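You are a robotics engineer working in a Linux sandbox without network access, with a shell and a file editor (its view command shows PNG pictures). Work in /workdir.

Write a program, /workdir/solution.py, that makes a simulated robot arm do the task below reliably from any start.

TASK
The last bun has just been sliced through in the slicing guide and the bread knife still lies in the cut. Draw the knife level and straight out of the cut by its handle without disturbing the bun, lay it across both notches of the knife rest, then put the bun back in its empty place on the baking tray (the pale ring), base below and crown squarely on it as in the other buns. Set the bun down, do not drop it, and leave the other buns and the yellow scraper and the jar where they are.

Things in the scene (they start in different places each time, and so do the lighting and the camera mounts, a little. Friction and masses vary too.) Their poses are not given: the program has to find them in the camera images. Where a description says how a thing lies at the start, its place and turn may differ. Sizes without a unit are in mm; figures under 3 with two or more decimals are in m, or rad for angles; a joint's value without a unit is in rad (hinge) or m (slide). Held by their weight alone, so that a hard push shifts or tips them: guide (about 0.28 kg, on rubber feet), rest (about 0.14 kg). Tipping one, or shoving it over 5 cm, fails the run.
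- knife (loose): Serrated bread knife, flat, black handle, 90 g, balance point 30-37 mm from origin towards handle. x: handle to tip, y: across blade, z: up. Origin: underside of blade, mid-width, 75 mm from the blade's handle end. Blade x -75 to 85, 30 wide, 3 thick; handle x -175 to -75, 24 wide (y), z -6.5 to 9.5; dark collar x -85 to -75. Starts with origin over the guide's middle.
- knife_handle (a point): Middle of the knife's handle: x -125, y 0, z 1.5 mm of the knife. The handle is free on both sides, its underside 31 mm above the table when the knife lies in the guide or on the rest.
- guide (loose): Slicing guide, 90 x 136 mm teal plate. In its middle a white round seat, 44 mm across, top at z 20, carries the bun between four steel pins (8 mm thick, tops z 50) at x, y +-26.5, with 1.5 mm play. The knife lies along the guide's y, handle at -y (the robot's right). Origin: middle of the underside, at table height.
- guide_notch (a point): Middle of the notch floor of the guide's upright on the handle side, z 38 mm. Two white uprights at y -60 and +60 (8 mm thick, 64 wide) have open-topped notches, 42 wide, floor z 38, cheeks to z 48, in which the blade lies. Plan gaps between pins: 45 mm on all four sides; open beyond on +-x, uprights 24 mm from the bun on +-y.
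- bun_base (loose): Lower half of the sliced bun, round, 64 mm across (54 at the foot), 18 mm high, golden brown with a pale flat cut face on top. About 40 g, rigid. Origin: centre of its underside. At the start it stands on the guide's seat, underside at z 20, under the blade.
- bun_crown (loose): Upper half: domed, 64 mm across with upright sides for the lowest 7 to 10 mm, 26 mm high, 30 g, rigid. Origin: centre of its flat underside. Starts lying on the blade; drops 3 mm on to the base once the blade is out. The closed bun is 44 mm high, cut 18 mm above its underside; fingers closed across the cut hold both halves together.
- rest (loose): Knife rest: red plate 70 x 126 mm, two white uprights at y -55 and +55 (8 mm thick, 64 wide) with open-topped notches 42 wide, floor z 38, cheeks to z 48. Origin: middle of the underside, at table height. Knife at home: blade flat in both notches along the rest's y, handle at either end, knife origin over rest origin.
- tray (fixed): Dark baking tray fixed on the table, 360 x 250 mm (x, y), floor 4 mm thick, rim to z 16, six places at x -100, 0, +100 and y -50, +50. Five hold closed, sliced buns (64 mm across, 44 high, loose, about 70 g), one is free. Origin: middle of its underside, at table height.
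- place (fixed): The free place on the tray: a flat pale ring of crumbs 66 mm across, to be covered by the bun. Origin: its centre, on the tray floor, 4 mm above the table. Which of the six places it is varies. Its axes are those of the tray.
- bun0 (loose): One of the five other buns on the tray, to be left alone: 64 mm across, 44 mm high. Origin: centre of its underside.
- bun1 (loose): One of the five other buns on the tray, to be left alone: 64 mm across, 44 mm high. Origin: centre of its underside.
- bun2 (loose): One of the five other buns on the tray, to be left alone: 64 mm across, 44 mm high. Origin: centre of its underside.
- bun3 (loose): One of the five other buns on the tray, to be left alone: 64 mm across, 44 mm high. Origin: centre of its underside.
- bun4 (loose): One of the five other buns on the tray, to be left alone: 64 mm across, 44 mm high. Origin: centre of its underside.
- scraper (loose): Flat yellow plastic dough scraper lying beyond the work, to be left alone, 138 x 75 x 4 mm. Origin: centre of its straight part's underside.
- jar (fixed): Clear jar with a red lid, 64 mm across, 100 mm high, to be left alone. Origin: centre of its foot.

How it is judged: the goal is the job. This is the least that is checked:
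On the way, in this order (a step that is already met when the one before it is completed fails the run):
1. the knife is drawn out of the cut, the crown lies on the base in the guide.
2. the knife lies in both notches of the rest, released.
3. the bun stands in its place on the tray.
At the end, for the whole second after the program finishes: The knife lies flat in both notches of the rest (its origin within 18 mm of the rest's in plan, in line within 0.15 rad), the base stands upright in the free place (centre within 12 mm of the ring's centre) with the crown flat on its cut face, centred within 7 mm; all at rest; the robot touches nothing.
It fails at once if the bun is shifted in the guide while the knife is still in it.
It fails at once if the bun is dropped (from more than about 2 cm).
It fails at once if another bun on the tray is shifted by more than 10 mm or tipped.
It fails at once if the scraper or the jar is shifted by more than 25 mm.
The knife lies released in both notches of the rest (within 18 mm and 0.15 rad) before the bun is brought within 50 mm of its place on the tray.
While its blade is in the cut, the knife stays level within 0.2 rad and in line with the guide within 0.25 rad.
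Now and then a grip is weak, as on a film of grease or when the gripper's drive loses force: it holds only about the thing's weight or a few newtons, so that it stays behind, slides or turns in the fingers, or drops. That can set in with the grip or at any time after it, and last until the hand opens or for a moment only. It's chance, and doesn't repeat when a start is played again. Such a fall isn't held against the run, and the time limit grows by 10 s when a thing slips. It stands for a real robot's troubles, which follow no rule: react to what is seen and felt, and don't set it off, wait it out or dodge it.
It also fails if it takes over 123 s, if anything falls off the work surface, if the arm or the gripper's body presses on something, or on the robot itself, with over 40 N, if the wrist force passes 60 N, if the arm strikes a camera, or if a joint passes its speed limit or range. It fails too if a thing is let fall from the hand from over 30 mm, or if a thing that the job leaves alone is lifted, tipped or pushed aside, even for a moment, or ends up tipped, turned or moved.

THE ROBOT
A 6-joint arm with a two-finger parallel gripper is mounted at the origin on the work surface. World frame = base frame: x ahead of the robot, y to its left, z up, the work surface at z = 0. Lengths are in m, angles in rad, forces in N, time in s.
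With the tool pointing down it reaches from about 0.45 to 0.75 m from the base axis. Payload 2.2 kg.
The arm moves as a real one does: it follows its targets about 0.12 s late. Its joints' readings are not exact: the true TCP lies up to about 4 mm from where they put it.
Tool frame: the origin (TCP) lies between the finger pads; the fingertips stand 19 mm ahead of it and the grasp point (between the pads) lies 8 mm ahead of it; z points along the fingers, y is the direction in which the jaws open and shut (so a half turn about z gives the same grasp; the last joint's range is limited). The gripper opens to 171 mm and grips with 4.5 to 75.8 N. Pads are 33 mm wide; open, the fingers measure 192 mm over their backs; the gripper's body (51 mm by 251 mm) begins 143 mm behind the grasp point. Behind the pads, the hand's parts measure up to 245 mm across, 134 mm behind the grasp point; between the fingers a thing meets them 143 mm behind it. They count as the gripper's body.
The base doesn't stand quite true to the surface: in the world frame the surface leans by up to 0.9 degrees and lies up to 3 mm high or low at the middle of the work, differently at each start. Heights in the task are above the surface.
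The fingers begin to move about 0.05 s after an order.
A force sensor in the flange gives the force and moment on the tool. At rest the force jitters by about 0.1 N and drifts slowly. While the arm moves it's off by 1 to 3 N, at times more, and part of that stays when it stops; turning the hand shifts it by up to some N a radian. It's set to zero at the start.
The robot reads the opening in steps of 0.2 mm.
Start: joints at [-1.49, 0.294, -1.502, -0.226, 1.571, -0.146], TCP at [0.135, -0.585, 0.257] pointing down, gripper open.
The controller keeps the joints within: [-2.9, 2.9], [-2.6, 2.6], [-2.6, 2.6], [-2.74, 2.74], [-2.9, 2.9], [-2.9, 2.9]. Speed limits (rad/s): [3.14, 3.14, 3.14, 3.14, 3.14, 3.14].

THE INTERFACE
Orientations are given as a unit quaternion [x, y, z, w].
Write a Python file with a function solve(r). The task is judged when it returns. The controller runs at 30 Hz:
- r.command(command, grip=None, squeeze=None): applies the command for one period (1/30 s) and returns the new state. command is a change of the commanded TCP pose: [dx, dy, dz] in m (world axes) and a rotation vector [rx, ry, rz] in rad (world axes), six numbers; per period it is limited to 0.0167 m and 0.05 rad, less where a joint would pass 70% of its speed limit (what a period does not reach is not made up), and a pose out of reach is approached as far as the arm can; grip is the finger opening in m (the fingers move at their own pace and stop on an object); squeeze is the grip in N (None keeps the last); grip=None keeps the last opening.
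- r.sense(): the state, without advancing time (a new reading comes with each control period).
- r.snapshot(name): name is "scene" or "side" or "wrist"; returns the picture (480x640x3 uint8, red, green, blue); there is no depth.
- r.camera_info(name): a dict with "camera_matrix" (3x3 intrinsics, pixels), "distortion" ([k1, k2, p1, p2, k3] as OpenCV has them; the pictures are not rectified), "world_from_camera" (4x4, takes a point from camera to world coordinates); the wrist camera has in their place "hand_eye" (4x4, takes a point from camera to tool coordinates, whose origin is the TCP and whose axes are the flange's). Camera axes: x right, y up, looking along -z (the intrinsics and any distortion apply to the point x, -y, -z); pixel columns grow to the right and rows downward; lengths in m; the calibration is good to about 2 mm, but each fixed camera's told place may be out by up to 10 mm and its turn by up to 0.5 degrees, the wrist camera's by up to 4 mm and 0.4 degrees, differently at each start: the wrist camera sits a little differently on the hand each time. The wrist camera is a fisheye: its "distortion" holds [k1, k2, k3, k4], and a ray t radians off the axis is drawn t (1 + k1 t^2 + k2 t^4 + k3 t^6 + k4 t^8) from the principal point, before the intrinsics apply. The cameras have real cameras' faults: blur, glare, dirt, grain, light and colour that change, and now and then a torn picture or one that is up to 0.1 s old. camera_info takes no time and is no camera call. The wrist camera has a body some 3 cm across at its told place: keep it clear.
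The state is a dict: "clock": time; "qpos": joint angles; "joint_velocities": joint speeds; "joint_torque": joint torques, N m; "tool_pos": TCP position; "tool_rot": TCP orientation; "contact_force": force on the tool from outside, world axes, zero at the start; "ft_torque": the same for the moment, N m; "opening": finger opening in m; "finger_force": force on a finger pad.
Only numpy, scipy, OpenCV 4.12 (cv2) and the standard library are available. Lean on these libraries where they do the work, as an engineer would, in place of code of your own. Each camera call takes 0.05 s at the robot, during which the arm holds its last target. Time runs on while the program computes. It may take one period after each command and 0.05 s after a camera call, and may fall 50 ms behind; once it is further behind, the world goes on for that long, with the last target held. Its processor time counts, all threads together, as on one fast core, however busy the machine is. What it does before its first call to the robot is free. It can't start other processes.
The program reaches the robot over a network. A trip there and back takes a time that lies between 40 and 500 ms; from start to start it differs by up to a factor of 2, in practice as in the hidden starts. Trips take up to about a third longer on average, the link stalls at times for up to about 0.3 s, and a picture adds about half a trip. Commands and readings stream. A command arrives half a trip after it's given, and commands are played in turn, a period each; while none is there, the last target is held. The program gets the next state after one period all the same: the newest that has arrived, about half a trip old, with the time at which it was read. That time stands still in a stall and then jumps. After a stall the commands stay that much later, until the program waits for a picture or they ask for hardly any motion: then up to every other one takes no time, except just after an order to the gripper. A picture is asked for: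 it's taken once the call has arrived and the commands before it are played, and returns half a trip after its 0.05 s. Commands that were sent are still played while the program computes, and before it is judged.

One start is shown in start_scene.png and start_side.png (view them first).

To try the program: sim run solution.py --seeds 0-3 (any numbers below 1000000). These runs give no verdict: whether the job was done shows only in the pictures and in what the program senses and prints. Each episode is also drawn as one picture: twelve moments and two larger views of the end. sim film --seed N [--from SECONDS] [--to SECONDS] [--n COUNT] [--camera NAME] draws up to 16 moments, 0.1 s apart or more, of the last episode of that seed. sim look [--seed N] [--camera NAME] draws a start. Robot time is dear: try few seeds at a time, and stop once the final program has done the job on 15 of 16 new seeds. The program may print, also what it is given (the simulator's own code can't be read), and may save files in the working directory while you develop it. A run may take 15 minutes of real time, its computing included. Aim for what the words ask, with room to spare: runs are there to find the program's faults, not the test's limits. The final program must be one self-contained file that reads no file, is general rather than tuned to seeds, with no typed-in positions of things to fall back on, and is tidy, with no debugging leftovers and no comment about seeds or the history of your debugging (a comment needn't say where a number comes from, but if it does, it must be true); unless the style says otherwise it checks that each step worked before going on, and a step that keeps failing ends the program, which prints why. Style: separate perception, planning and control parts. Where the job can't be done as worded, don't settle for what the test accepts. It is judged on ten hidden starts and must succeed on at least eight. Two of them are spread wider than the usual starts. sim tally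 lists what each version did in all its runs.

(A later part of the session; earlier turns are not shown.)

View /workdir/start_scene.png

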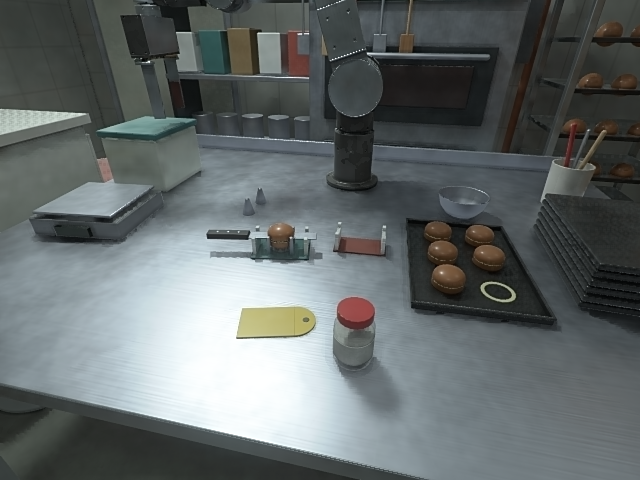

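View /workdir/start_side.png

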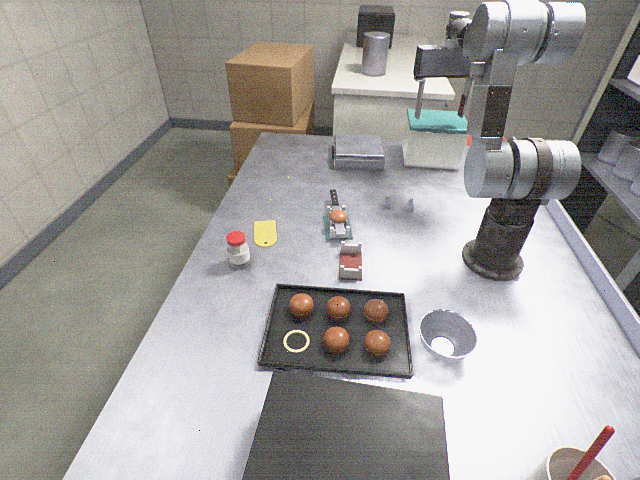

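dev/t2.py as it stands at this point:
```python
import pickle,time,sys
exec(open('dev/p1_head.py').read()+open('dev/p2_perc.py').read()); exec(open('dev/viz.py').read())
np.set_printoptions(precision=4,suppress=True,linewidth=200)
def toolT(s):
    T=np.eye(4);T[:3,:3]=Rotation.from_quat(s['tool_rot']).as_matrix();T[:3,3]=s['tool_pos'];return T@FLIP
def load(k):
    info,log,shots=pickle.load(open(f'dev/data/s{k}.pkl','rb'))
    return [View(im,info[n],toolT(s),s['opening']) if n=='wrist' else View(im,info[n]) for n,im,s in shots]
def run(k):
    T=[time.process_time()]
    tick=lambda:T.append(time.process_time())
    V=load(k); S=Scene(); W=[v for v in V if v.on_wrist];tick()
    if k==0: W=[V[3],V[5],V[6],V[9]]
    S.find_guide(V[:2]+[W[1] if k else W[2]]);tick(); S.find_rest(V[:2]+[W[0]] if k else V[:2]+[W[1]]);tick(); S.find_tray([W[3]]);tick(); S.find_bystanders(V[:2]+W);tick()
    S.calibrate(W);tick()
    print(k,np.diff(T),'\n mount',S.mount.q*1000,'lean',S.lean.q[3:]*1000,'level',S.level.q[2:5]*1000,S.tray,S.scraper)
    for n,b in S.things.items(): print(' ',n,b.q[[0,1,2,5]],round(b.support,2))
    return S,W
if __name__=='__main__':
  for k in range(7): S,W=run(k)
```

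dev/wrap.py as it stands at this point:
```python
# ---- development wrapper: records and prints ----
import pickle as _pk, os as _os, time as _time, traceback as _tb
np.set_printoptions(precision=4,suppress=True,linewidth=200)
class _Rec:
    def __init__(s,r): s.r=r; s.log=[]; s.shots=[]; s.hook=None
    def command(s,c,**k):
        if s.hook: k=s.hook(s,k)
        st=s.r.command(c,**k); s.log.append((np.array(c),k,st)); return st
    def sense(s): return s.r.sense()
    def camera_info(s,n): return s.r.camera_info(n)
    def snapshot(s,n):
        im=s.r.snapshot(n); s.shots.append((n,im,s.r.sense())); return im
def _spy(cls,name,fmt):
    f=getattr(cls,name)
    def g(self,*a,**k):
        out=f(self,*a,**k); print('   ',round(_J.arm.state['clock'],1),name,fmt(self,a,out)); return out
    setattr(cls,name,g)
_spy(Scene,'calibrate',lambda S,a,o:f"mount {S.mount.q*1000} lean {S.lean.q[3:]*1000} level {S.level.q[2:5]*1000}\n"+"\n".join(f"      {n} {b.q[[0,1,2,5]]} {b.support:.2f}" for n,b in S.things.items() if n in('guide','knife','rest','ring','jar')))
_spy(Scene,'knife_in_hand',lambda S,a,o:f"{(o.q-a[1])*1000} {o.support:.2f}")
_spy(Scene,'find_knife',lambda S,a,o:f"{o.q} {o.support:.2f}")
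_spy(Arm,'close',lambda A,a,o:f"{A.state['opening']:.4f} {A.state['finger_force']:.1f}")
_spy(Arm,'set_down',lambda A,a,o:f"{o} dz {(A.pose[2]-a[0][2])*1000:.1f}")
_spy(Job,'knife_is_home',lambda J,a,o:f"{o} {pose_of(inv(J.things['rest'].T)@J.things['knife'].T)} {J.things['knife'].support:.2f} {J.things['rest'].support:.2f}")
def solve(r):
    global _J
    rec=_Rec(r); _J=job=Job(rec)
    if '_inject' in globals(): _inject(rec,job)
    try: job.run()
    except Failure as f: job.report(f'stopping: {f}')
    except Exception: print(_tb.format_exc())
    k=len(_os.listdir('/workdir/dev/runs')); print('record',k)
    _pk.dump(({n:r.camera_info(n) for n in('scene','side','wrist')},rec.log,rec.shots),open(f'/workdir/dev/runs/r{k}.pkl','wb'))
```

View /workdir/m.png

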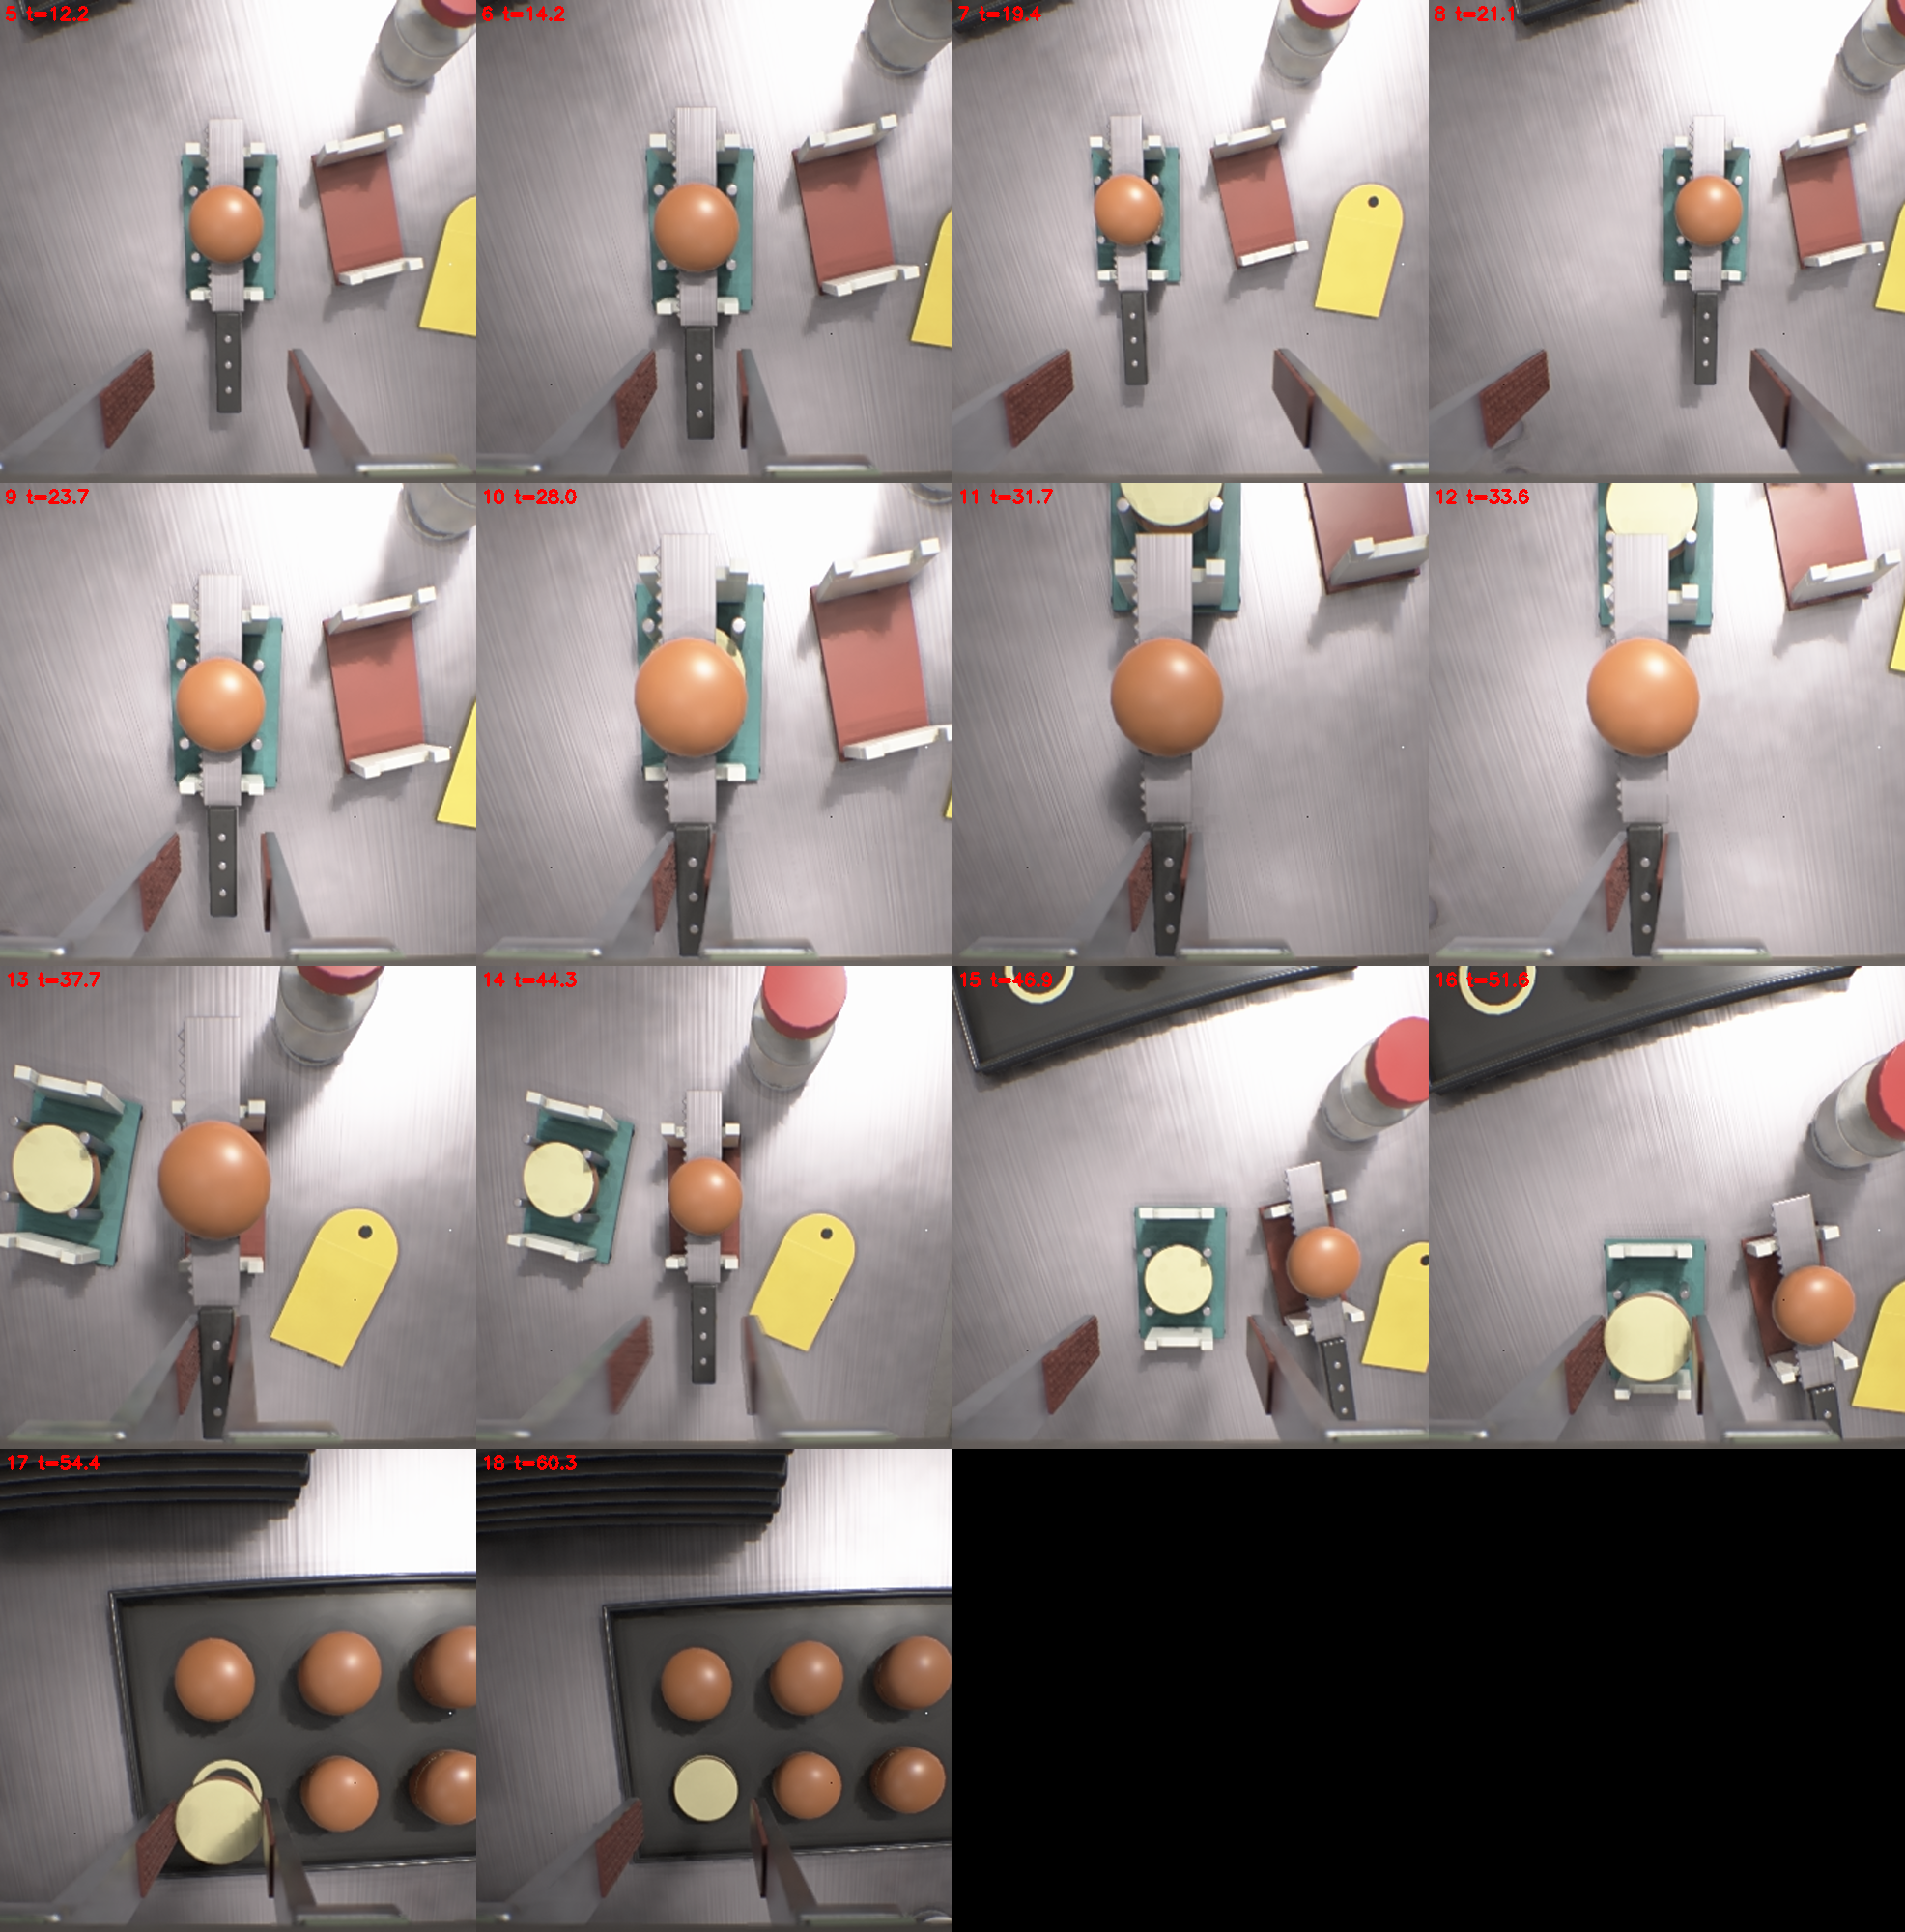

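```bash
cd /workdir; cat > dev/rep.py <<'E'
import pickle,time,sys
exec(open('solution.py').read()); exec(open('dev/viz.py').read())
np.set_printoptions(precision=4,suppress=True,linewidth=200)
def toolT(s):
    T=np.eye(4);T[:3,:3]=Rotation.from_quat(s['tool_rot']).as_matrix();T[:3,3]=s['tool_pos'];return T@FLIP
def load(k):
    info,log,shots=pickle.load(open(f'dev/runs/r{k}.pkl','rb'))
    return [View(im,info[n],toolT(s),s['opening']) if n=='wrist' else View(im,info[n]) for n,im,s in shots]
def survey(k):
    V=load(k);S=Scene();F=V[:2]
    S.find_guide(V[:3]);S.find_rest(V[:3]);S.find_tray(V[2:4]);S.find_rest(F+[V[4]]);S.find_guide(F+[V[5]]);S.find_bystanders(V[:6]);S.calibrate(V[2:6])
    return S,V
def ortho(S,v,T,xs,ys,z,res=.00025):
    g=np.stack(np.meshgrid(np.arange(*xs,res),np.arange(*ys,res)),-1)
    px=v.project(apply(S.camera_from_table(v)@T,np.c_[g.reshape(-1,2),np.full(g.size//2,z)])).reshape(g.shape).astype(np.float32)
    return np.clip(cv2.remap(v.image,px,None,cv2.INTER_CUBIC),0,255).astype(np.uint8)[...,::-1].copy()
E
cat > dev/t4.py <<'E'
exec(open('dev/rep.py').read())
S,V=survey(0); out=[]
for i,z in ((6,.003),(7,.003),(8,.003),(2,.003),(6,.0095),(7,.0095)):
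    im=ortho(S,V[i],S.things['guide'].T@frame(0,0,.038,0,0,np.pi/2),(-.19,.1),(-.03,.03),z)
    for y in ((-15,15) if z<.005 else (-12,12)): im[int((y+30)*4),::6]=(0,0,255)
    for x in (-175,-150,-125,-100,-75,85): im[::6,int((x+190)*4)]=(0,0,255)
    out.append(im)
cv2.imwrite('m.png',np.vstack(out))
E
python3 dev/t4.py
```

View /workdir/m.png

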